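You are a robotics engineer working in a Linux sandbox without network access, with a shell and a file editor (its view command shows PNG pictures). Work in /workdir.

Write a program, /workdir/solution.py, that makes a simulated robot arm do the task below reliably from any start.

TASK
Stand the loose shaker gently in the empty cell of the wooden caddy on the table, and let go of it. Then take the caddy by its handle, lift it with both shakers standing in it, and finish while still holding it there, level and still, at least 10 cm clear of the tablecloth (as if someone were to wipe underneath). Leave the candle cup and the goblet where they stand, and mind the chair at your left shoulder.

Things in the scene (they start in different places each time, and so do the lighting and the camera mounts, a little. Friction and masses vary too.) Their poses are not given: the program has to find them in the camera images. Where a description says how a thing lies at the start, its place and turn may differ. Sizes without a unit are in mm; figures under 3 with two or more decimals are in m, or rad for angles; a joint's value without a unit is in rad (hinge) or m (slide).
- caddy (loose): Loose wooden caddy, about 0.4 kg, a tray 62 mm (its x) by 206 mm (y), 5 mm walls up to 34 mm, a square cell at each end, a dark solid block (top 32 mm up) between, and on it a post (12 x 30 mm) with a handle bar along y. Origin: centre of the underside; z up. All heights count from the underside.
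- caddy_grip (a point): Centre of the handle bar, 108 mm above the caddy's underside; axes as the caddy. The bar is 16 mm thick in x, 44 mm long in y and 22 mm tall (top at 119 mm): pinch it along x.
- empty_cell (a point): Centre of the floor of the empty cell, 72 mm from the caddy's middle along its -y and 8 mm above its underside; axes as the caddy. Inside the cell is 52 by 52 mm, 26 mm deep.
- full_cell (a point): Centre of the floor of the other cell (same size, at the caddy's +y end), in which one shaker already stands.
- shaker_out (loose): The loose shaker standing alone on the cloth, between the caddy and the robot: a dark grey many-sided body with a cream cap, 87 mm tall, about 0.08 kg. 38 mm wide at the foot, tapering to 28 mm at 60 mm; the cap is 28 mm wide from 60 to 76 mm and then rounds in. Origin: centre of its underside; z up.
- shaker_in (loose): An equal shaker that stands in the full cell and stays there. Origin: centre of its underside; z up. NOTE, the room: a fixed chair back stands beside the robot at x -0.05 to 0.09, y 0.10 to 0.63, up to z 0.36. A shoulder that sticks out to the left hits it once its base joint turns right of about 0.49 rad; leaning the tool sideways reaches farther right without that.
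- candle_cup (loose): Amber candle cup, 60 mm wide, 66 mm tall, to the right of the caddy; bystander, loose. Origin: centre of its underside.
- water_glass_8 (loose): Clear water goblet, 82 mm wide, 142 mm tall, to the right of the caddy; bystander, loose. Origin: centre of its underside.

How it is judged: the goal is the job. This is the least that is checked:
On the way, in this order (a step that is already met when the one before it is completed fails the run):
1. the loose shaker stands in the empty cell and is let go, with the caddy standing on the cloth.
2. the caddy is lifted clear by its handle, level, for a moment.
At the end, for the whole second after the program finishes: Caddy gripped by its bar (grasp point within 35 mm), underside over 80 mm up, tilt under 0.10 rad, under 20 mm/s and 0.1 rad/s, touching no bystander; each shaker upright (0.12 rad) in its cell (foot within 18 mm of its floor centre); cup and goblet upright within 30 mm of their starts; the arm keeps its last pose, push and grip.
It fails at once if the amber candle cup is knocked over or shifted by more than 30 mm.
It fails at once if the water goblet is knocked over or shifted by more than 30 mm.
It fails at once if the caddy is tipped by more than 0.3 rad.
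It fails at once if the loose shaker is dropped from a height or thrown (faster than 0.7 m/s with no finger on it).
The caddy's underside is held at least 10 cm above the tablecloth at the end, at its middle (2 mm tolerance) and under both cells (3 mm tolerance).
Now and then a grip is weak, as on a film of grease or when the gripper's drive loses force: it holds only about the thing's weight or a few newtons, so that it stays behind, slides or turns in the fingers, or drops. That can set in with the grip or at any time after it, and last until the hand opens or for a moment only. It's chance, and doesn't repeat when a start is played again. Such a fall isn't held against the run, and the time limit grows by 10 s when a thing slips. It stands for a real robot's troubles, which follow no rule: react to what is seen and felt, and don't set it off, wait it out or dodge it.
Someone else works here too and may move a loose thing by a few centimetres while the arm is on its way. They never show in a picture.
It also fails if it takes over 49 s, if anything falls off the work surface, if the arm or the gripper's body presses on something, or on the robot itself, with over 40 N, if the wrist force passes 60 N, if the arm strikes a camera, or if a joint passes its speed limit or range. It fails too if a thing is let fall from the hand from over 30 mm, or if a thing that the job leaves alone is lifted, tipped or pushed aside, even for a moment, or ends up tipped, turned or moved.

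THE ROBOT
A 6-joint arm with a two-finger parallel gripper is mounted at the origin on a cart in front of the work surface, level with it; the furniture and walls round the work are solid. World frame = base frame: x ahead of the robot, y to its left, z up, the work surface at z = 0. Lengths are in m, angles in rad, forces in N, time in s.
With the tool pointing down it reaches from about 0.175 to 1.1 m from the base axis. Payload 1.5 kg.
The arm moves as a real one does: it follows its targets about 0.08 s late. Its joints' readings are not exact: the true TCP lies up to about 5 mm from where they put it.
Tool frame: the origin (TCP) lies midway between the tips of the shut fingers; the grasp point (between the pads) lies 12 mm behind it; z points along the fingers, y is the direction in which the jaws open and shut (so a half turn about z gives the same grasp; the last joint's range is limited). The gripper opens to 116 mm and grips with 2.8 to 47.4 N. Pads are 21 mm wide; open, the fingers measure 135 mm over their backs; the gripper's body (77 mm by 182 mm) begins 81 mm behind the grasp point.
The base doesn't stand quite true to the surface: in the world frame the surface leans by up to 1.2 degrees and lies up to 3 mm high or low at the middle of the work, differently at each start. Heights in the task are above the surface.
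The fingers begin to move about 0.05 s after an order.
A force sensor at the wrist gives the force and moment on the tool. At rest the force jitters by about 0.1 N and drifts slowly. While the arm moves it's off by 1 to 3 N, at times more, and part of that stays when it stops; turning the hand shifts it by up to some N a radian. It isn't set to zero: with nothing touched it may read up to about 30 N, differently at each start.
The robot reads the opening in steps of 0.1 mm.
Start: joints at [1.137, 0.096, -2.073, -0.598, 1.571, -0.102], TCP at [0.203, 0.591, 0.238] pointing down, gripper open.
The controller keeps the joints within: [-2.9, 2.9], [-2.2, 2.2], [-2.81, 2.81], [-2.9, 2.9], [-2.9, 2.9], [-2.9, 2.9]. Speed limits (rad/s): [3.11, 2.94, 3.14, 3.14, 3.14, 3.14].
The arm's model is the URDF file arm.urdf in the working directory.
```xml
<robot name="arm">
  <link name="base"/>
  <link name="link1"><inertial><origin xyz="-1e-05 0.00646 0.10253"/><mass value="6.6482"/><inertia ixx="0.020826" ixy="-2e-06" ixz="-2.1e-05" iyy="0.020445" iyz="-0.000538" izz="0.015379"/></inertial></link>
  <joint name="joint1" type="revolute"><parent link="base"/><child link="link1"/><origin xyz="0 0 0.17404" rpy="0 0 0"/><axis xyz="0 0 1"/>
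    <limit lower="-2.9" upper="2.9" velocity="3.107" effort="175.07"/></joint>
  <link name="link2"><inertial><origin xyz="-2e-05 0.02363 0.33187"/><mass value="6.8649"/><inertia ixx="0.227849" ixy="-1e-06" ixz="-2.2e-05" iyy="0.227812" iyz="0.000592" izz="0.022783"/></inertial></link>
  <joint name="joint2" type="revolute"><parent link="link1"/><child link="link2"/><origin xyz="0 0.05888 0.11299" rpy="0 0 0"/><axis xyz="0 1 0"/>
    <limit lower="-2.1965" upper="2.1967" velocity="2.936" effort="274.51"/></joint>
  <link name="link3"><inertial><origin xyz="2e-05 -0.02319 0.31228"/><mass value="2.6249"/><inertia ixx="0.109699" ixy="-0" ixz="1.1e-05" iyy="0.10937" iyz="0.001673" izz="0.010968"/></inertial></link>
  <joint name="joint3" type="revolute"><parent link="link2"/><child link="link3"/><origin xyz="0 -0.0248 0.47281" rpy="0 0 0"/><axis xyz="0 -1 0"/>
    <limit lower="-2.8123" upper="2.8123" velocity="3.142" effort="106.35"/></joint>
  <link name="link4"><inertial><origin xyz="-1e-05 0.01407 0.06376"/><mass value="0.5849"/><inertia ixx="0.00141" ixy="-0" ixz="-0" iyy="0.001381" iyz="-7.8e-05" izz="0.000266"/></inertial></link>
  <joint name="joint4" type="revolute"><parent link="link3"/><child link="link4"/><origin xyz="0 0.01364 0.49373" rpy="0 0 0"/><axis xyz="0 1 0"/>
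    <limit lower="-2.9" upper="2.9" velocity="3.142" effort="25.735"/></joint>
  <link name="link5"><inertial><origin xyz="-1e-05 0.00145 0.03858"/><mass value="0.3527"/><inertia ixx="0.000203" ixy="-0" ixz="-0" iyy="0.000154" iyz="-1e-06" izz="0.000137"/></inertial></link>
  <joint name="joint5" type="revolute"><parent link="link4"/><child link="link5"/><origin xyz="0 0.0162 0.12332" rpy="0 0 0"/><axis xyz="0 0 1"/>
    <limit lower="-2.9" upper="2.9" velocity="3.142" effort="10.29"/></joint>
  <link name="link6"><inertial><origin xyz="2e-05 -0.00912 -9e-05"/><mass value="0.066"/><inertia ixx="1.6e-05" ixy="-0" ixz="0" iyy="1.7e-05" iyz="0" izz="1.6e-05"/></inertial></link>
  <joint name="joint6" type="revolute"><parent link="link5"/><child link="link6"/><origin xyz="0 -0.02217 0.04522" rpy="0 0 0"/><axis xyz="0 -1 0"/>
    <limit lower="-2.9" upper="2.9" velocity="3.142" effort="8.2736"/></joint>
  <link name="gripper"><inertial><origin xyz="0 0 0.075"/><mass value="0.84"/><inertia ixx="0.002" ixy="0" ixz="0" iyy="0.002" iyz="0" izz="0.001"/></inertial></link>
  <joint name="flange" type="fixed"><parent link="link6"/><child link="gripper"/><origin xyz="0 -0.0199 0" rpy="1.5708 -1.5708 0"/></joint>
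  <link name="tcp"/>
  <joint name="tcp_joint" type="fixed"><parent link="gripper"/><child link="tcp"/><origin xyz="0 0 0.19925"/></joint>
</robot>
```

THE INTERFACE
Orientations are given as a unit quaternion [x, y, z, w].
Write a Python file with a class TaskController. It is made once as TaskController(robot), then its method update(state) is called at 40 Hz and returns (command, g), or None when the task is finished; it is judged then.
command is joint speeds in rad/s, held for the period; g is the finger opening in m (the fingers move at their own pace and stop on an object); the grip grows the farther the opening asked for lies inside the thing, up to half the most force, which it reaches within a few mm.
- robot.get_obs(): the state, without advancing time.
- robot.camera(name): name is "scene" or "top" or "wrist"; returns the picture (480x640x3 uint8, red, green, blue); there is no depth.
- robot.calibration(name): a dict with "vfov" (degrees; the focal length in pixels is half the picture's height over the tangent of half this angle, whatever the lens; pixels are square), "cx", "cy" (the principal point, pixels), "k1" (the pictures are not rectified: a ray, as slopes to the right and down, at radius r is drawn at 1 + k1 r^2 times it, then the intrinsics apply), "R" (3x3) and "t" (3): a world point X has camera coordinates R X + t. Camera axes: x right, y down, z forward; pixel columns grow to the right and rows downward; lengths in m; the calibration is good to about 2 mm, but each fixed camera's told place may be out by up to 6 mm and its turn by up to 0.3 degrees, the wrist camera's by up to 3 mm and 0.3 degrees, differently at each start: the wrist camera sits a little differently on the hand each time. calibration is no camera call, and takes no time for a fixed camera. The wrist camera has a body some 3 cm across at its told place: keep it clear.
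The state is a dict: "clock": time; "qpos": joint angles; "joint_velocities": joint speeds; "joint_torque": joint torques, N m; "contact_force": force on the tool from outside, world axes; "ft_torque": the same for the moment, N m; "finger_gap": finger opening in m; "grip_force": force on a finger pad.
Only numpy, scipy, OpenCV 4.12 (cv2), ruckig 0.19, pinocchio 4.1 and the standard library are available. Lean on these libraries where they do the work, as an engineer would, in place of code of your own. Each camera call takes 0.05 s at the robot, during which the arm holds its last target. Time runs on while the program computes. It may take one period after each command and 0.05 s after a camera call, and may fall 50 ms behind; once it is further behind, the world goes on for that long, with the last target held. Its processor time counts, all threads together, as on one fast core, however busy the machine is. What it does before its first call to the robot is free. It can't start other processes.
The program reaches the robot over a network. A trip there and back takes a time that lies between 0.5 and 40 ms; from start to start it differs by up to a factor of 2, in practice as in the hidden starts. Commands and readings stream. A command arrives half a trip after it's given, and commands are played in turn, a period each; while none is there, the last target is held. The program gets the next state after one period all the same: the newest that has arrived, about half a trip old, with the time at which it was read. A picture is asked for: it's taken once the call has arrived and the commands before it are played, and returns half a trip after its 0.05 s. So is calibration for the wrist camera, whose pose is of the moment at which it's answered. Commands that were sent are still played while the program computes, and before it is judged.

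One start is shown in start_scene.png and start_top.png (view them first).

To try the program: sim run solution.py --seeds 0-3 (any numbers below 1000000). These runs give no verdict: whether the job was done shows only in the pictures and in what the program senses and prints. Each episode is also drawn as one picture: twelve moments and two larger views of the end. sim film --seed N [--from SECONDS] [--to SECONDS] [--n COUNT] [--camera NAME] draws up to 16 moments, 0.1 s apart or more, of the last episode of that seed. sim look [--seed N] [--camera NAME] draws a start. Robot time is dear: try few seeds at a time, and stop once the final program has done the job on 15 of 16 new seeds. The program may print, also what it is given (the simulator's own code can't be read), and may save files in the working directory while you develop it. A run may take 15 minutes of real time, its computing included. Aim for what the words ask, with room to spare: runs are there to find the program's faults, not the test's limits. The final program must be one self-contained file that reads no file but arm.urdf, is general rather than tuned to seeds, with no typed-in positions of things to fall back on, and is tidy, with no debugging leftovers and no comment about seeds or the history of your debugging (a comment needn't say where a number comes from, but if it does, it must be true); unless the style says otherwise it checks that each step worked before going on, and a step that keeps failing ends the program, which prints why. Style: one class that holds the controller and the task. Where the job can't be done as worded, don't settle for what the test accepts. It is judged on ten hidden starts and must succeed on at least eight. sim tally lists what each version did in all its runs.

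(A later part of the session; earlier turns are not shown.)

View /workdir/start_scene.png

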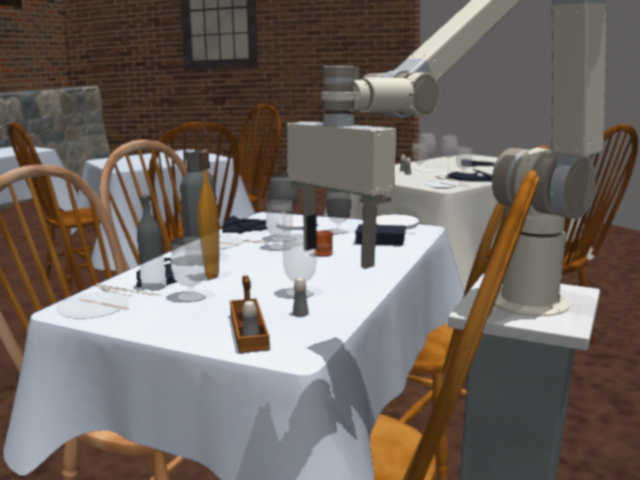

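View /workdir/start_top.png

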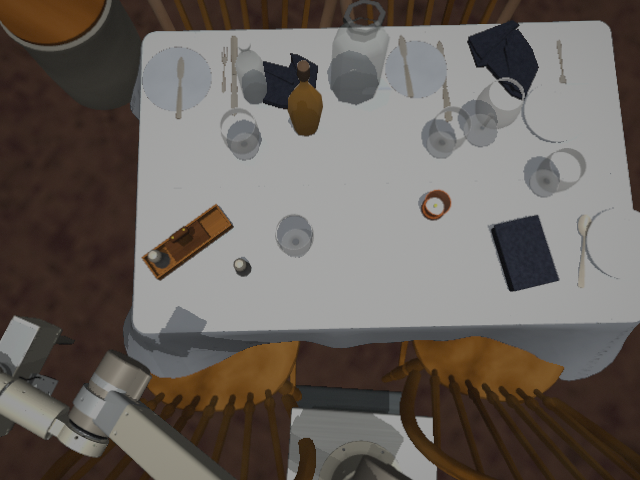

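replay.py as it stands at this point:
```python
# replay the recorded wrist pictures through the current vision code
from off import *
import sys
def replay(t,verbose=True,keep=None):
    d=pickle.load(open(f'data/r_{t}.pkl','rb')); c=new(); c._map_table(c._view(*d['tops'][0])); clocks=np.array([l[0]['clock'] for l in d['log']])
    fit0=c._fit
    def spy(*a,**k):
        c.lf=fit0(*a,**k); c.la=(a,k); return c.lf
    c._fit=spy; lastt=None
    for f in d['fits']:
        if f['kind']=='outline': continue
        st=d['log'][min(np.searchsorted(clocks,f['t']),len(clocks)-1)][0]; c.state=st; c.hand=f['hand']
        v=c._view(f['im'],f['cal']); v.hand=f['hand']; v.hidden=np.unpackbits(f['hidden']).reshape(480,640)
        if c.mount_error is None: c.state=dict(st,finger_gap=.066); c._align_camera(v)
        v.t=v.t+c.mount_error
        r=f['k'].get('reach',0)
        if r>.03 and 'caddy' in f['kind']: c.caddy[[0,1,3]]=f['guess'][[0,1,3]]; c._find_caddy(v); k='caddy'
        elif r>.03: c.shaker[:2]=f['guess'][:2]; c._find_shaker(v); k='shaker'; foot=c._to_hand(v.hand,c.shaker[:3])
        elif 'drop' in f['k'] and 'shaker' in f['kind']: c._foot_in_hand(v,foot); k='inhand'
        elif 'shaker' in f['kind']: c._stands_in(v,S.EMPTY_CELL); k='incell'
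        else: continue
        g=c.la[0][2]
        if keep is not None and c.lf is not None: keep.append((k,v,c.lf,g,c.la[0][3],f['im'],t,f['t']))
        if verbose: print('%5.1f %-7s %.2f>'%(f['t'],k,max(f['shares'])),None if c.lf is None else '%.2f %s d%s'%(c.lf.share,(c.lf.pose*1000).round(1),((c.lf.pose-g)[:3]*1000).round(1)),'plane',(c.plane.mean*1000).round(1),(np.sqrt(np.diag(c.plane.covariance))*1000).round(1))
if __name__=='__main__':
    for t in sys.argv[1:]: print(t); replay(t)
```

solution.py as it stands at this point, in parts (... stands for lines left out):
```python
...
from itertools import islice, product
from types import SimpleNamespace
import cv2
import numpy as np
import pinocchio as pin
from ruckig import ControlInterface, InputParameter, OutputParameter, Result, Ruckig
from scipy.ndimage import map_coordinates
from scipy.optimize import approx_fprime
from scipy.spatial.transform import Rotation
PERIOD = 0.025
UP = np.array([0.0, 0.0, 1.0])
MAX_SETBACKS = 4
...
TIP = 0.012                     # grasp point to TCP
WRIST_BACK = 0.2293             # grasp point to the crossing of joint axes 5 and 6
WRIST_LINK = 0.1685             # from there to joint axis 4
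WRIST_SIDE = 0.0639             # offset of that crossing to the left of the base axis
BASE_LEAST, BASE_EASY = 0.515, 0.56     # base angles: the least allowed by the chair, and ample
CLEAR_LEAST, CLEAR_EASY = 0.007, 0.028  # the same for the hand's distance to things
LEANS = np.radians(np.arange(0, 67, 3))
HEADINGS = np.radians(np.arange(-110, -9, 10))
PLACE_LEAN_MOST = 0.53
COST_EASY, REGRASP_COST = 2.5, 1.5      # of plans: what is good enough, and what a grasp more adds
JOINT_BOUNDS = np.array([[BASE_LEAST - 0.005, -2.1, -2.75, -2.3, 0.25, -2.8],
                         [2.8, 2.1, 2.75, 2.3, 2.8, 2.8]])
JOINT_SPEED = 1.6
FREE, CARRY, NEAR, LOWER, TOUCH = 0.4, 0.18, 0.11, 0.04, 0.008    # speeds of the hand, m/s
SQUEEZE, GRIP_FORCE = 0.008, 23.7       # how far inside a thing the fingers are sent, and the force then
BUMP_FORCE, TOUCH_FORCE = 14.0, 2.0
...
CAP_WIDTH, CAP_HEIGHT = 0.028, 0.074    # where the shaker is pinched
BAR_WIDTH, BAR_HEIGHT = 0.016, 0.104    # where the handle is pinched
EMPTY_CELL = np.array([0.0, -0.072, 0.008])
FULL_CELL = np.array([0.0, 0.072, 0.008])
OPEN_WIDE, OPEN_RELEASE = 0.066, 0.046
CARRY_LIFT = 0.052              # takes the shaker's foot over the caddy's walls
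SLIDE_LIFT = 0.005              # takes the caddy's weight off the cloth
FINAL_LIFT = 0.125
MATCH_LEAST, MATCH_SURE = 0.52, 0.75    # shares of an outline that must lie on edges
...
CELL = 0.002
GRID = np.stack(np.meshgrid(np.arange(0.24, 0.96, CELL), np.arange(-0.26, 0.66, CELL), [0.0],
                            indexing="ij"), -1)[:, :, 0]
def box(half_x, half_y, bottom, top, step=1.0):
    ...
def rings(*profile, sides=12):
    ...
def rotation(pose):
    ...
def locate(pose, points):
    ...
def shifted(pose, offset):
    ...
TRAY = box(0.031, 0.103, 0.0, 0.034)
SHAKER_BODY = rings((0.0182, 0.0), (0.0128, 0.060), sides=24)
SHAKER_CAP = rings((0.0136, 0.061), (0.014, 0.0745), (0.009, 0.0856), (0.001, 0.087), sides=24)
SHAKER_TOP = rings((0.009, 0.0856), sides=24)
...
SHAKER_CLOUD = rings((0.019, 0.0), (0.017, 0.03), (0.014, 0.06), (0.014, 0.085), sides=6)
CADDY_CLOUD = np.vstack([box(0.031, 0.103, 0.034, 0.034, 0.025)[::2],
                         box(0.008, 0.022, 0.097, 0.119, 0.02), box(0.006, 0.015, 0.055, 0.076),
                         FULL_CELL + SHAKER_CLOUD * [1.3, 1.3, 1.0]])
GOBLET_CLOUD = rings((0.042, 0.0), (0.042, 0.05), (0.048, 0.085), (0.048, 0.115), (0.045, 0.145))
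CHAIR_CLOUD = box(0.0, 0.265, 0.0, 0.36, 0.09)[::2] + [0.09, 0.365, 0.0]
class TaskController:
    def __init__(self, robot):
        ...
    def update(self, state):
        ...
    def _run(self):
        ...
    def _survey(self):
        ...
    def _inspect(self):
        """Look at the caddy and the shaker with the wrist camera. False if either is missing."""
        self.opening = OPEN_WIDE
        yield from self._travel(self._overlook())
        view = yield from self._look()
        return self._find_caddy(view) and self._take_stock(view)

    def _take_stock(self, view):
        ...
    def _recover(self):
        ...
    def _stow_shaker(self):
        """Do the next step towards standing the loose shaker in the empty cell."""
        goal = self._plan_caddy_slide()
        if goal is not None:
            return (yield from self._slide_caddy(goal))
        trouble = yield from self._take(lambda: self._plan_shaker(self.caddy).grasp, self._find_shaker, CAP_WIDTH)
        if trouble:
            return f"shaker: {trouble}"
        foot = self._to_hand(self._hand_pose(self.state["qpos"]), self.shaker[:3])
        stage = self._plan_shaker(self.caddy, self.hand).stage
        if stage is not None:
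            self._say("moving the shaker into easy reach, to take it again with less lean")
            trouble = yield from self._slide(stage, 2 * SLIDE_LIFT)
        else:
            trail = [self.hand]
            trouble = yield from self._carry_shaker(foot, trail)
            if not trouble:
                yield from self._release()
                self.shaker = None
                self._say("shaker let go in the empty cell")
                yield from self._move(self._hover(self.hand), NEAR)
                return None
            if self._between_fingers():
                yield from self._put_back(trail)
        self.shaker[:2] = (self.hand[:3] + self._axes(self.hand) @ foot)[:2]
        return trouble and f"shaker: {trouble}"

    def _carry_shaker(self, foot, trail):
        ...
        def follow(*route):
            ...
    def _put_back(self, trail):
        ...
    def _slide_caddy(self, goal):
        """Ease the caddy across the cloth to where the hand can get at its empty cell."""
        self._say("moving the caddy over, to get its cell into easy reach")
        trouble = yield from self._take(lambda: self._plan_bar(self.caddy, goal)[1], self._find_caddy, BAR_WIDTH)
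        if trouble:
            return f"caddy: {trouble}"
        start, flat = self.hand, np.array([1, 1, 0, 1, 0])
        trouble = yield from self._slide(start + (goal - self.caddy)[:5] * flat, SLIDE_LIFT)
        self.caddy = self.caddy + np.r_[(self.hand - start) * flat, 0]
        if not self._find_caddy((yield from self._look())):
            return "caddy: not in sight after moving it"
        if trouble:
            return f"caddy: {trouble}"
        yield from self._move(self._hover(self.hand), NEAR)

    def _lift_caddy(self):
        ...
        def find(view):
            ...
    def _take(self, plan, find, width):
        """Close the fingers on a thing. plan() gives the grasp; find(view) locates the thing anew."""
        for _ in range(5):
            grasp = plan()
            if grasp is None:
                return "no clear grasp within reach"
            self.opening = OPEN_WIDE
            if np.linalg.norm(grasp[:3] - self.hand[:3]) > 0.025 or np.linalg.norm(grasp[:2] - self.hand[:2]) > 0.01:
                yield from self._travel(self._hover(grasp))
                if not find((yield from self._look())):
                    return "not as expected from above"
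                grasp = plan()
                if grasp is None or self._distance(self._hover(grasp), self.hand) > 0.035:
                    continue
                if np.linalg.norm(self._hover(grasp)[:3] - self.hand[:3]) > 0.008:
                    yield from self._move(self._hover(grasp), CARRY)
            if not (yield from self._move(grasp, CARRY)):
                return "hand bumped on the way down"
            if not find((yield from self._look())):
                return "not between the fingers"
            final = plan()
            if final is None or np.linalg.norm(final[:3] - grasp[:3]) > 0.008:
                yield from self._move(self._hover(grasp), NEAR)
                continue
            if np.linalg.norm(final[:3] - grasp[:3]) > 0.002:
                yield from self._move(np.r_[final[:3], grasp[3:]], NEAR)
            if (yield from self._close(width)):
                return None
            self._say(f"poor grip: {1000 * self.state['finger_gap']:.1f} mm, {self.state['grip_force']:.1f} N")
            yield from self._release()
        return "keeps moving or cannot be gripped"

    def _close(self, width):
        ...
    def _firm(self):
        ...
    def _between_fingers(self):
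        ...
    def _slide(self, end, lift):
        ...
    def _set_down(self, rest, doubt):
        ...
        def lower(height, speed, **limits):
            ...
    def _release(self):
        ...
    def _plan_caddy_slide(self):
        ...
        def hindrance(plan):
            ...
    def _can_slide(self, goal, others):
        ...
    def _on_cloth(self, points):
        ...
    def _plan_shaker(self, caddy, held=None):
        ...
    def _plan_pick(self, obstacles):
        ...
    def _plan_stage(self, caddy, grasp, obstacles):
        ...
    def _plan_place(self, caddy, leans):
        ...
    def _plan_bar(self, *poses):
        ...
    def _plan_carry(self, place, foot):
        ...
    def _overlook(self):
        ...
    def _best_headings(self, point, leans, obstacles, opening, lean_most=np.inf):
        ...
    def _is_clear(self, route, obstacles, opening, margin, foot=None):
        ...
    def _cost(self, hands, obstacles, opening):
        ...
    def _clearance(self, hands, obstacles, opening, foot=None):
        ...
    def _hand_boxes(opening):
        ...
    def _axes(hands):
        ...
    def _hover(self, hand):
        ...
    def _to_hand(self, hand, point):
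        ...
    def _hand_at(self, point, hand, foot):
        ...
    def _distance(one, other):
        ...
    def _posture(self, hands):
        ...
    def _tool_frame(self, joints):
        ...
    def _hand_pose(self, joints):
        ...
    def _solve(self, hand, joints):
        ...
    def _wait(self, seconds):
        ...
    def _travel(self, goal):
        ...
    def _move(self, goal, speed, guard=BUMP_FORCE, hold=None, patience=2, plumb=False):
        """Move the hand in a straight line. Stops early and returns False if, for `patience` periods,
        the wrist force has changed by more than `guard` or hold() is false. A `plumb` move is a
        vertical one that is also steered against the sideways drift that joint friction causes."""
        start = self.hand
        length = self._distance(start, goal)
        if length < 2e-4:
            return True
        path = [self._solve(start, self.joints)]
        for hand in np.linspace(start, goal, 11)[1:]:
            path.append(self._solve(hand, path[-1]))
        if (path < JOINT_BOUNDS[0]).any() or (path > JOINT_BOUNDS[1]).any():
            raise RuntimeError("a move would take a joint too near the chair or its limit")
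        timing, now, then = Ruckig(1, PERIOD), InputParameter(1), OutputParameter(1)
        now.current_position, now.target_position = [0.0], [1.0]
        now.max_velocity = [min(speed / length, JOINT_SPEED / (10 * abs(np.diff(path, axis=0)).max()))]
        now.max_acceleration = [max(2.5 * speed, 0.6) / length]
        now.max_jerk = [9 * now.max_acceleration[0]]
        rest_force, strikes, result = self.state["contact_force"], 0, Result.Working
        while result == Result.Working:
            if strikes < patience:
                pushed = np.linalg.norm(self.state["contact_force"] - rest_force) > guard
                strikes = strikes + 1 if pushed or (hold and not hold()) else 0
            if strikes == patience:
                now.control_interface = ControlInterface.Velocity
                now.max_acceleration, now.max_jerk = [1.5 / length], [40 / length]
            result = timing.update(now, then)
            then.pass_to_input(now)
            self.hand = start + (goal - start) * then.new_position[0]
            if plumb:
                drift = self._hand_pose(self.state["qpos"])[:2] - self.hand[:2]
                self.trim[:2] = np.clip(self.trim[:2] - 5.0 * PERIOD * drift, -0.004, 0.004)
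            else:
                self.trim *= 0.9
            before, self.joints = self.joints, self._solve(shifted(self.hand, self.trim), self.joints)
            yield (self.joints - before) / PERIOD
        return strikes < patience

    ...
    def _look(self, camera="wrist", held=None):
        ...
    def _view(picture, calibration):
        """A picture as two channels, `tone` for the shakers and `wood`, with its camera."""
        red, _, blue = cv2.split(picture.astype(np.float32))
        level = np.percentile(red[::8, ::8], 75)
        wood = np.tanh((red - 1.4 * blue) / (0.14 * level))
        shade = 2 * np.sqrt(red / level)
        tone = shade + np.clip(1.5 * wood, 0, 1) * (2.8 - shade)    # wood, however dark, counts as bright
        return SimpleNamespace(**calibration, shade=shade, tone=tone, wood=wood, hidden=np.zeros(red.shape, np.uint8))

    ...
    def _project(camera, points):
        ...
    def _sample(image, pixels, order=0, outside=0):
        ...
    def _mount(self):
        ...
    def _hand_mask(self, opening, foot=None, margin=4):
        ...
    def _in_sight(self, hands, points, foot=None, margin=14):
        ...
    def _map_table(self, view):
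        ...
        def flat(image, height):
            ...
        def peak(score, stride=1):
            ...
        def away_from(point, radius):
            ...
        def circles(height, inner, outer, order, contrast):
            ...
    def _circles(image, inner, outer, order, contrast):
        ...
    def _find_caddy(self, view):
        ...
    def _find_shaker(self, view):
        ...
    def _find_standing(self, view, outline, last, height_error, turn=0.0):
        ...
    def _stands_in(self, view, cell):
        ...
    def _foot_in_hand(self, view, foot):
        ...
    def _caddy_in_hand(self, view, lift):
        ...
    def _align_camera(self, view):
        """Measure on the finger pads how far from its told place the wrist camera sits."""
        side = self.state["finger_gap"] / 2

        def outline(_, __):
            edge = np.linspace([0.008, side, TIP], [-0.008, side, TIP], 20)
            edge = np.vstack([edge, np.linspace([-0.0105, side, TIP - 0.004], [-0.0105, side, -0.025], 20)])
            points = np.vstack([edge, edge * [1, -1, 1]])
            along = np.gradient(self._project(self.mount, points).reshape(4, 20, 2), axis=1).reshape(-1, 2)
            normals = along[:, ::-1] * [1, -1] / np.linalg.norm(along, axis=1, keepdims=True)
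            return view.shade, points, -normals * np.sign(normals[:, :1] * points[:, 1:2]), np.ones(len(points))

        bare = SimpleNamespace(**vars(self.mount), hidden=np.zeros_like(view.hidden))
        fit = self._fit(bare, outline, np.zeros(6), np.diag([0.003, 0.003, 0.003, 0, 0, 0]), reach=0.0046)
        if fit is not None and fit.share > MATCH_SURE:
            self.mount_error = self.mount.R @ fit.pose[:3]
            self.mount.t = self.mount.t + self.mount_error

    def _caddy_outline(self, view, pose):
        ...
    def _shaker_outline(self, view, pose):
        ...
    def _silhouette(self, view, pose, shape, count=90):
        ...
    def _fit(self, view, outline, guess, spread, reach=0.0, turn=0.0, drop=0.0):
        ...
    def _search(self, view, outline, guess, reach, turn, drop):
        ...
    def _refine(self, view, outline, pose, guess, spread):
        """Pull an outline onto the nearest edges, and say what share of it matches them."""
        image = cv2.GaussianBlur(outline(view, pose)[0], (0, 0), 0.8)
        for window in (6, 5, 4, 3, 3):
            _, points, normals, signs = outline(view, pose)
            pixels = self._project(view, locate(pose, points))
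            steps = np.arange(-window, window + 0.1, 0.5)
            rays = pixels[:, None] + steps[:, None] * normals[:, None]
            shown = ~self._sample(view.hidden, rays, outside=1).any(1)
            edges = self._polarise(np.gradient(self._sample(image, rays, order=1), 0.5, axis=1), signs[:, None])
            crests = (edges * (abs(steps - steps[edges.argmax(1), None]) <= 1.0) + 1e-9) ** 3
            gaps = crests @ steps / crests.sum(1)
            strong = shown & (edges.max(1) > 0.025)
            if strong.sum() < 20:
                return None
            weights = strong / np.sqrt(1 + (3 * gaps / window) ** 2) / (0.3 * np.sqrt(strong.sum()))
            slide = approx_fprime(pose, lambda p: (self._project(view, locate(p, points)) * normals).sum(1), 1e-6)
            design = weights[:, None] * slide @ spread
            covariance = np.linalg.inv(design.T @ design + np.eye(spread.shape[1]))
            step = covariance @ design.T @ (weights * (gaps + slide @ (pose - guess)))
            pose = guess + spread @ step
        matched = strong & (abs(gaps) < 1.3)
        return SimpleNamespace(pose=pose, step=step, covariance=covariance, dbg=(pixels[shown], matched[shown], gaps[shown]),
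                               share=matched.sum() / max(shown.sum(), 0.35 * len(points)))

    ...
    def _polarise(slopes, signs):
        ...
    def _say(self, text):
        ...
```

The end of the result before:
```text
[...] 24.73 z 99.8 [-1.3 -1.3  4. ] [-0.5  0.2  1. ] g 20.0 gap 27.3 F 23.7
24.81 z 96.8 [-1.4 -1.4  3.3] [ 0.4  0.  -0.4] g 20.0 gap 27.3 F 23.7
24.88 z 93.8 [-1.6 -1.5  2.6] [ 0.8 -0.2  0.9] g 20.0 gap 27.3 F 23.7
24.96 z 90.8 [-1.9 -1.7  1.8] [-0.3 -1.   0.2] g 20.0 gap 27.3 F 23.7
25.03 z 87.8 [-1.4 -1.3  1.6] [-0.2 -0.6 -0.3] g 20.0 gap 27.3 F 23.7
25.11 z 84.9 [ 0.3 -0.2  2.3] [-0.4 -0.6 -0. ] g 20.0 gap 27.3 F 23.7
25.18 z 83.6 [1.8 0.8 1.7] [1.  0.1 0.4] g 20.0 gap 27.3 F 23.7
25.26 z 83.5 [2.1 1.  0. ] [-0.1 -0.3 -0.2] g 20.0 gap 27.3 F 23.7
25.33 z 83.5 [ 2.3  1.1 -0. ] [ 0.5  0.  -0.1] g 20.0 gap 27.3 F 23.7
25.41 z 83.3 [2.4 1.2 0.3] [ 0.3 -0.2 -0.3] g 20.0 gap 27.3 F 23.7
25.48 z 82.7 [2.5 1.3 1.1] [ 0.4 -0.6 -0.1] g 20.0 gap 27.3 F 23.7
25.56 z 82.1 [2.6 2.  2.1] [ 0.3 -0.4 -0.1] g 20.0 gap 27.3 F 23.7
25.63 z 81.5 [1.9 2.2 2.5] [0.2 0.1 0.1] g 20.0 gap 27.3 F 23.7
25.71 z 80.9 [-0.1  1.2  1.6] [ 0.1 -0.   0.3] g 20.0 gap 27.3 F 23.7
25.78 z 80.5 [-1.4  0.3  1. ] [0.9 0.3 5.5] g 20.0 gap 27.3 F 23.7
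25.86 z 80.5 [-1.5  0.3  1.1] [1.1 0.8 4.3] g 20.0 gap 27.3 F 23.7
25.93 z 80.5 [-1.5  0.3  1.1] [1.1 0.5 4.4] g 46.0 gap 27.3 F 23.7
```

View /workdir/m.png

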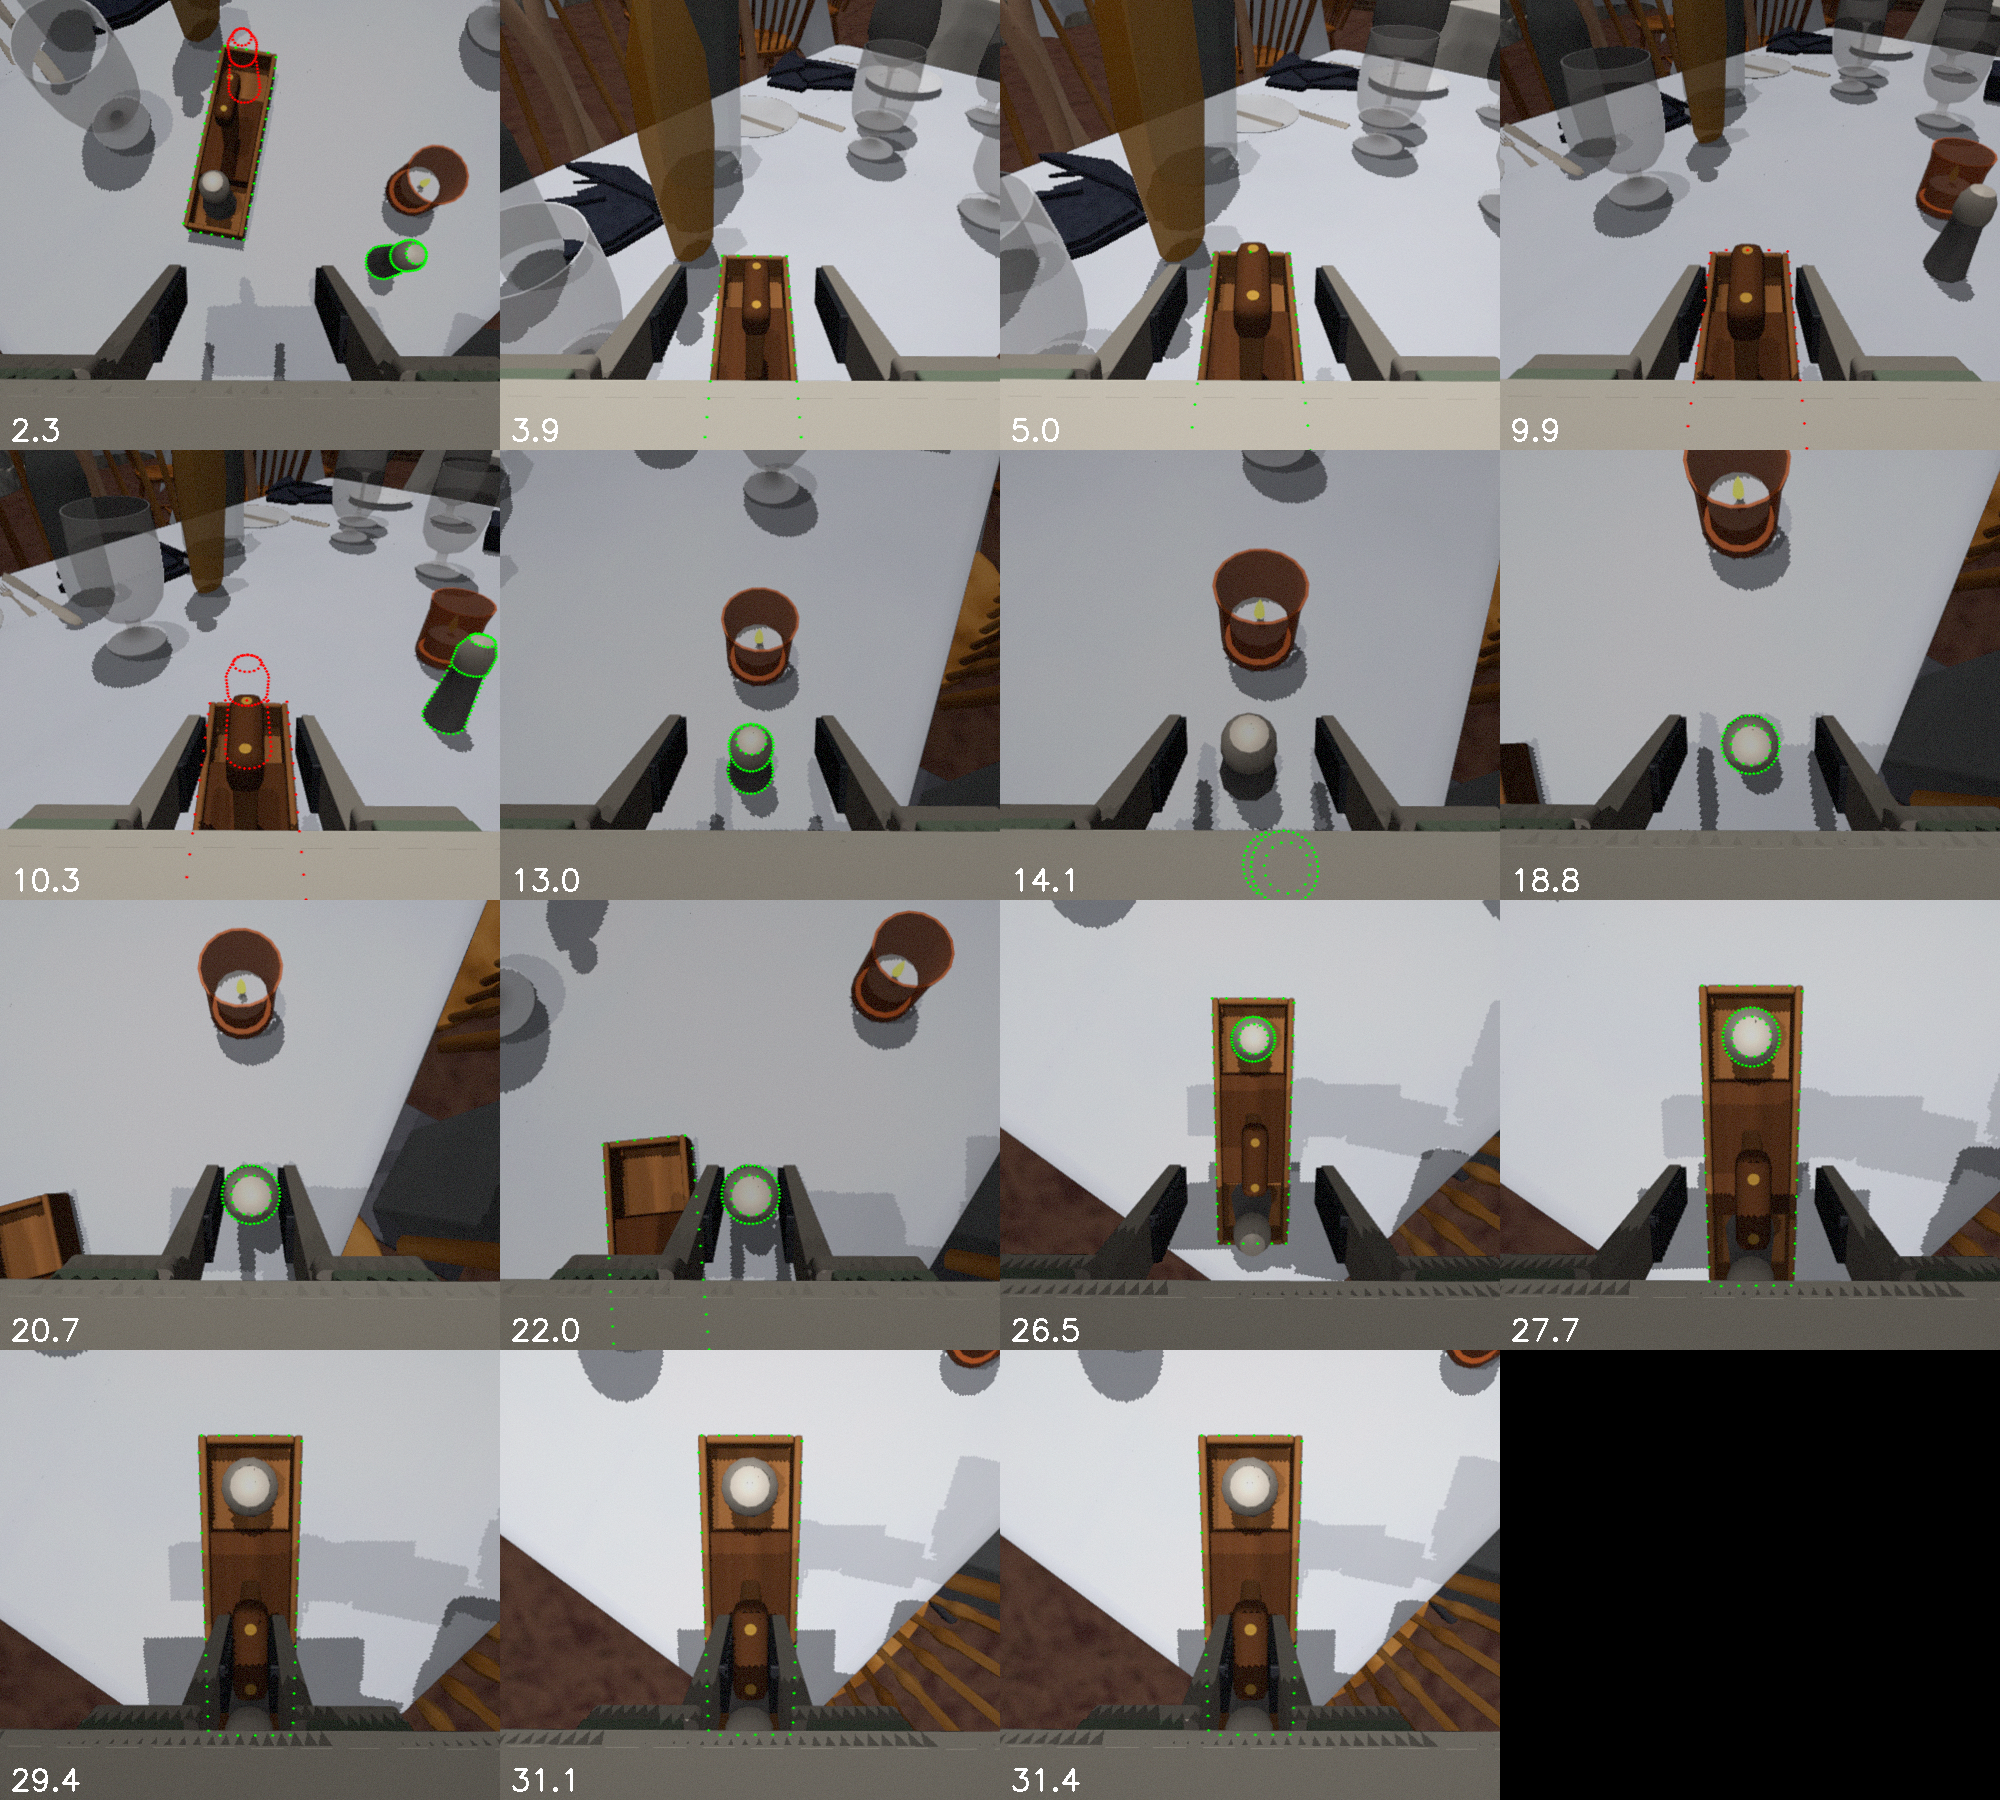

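```bash
cd /workdir; export OMP_NUM_THREADS=1 OPENBLAS_NUM_THREADS=1; cat > zcheck.py <<'E'
from replay import *
import re
for t in sys.argv[1:]:
    d=pickle.load(open(f'data/r_{t}.pkl','rb')); K=[]; replay(t,False,K); c=new()
    tl=[float(e.split()[0]) for e in d['ev'] if 'let go in' in e][0]
    L=d['log']; z=lambda l:c._hand_pose(l[0]['qpos'])[2]
    i=max(i for i,l in enumerate(L) if l[0]['clock']<tl and l[2]<.03); j=max(j for j in range(i) if L[j][2]>.03)+20
    while L[j][1][2]!=L[j-8][1][2]: j-=1
    sh=[k for k in K if k[0]=='shaker' and k[7]<tl][-1]; ca=[k for k in K if k[0]=='caddy' and k[7]<tl][-1]; ih=[k for k in K if k[0]=='inhand' and k[7]<tl]
    print(t,'actual rise %.1f'%(1000*(z(L[i])-z(L[j]))),'seen %.1f'%(1000*(S.locate(ca[2].pose,S.EMPTY_CELL)[2]-sh[2].pose[2])),'inhand dz',[round(1000*(k[2].pose-k[3])[2],1) for k in ih[-2:]],
      'dz caddy %.1f shaker %.1f'%tuple(1000*np.mean([(k[2].pose-k[3])[2] for k in K[2:] if k[0]==n]) for n in('caddy','shaker')),'shares',[round(min(k[2].share for k in K if k[0]==n),2) for n in ('caddy','shaker','inhand','incell')])
E
T="49725 24870 19600 48467 10185 33850 49875"; python3 zcheck.py $T; python3 - <<'E'
s=open('solution.py').read()
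def rep(a,b,n=1):
    global s
    assert s.count(a)>=1,a
    s=s.replace(a,b)
rep("5.0 * PERIOD * drift","1.8 * PERIOD * drift")
rep('''            crests = (edges * (abs(steps - steps[edges.argmax(1), None]) <= 1.0) + 1e-9) ** 3
            gaps = crests @ steps / crests.sum(1)
''','''            colours = cv2.remap(view.colour, rays.astype(np.float32), None, cv2.INTER_LINEAR)
            crests = (np.gradient(colours, axis=1) ** 2).sum(-1) ** 2 + 1e-9
            crests *= abs(steps - steps[edges.argmax(1), None]) <= 1.5
            gaps = crests @ steps / crests.sum(1)
''')
rep("return SimpleNamespace(**calibration, shade=shade,","return SimpleNamespace(**calibration, colour=cv2.GaussianBlur(picture.astype(np.float32), (0, 0), 0.7), shade=shade,")
rep("bare = SimpleNamespace(**vars(self.mount), hidden","bare = SimpleNamespace(**vars(self.mount), colour=view.colour, hidden")
rep('''        if not self._find_caddy((yield from self._look())):
            return "caddy: not in sight after moving it"
        if trouble:
            return f"caddy: {trouble}"
        yield from self._move(self._hover(self.hand), NEAR)
''','''        self.opening = OPEN_WIDE
        yield from self._move(self._hover(self.hand), NEAR)
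        if not self._find_caddy((yield from self._look())):
            trouble = "not in sight after moving it"
        return trouble and f"caddy: {trouble}"
''')
rep("        self.shaker[:2] = (self.hand[:3] + self._axes(self.hand) @ foot)[:2]\n","        self.shaker = np.r_[(self.hand[:3] + self._axes(self.hand) @ foot)[:2], self.shaker[2:]]\n")
open('solution.py','w').write(s)
s=open('replay.py').read()
rep("c.caddy[[0,1,3]]=","c.caddy=c.caddy.copy(); c.caddy[[0,1,3]]=")
rep("c.shaker[:2]=f","c.shaker=c.shaker.copy(); c.shaker[:2]=f")
rep("elif 'shaker' in f['kind']:","elif 'shaker' in f['kind'] and f['pose'] is not None:")
open('replay.py','w').write(s)
E
echo; python3 zcheck.py $T
```

```text
49725 actual rise 15.9 seen 10.1 inhand dz [np.float64(0.2), np.float64(0.5)] dz caddy 0.3 shaker -0.8 shares [np.float64(0.86), np.float64(0.85), np.float64(0.89), np.float64(0.91)]
24870 actual rise 9.7 seen 6.9 inhand dz [np.float64(-1.0), np.float64(0.2)] dz caddy -0.1 shaker 0.6 shares [np.float64(0.95), np.float64(0.66), np.float64(0.55), np.float64(0.99)]
19600 actual rise 10.0 seen 8.2 inhand dz [np.float64(0.3), np.float64(-0.5)] dz caddy 0.0 shaker 0.0 shares [np.float64(0.92), np.float64(0.86), np.float64(0.9), np.float64(0.97)]
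48467 actual rise 8.8 seen 7.4 inhand dz [np.float64(-1.2), np.float64(-1.0)] dz caddy -0.3 shaker 0.5 shares [np.float64(0.95), np.float64(0.77), np.float64(0.88), np.float64(0.77)]
10185 actual rise 8.7 seen 7.2 inhand dz [np.float64(1.4), np.float64(1.5)] dz caddy 0.0 shaker 0.9 shares [np.float64(0.89), np.float64(0.77), np.float64(0.82), np.float64(0.63)]
33850 actual rise 7.5 seen 6.6 inhand dz [np.float64(-0.1), np.float64(-0.2)] dz caddy -0.3 shaker 1.1 shares [np.float64(0.82), np.float64(0.83), np.float64(0.96), np.float64(0.81)]
49875 actual rise 2.9 seen 6.2 inhand dz [np.float64(1.1), np.float64(1.3)] dz caddy -0.3 shaker 0.3 shares [np.float64(0.73), np.float64(0.91), np.float64(0.96), np.float64(0.85)]

49725 actual rise 15.9 seen 10.9 inhand dz [np.float64(-0.4), np.float64(-0.3)] dz caddy 0.7 shaker -1.4 shares [np.float64(0.86), np.float64(0.81), np.float64(0.9), np.float64(0.86)]
24870 actual rise 9.7 seen 7.7 inhand dz [np.float64(-1.2), np.float64(-0.1)] dz caddy 0.2 shaker -0.1 shares [np.float64(0.91), np.float64(0.67), np.float64(0.57), np.float64(0.94)]
19600 actual rise 10.0 seen 8.7 inhand dz [np.float64(-0.5), np.float64(-1.0)] dz caddy 0.3 shaker -0.6 shares [np.float64(0.92), np.float64(0.86), np.float64(0.92), np.float64(0.98)]
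48467 actual rise 8.8 seen 7.7 inhand dz [np.float64(-1.8), np.float64(-1.6)] dz caddy -0.1 shaker 0.2 shares [np.float64(0.95), np.float64(0.78), np.float64(0.87), np.float64(0.83)]
10185 actual rise 8.7 seen 7.6 inhand dz [np.float64(0.6), np.float64(0.9)] dz caddy 0.3 shaker -0.2 shares [np.float64(0.94), np.float64(0.78), np.float64(0.82), np.float64(0.7)]
33850 actual rise 7.5 seen 7.0 inhand dz [np.float64(-0.5), np.float64(-0.6)] dz caddy 0.1 shaker 0.8 shares [np.float64(0.82), np.float64(0.8), np.float64(0.96), np.float64(0.8)]
49875 actual rise 2.9 seen 6.7 inhand dz [np.float64(0.6), np.float64(0.7)] dz caddy 0.1 shaker -0.0 shares [np.float64(0.73), np.float64(0.91), np.float64(0.96), np.float64(0.85)]
```

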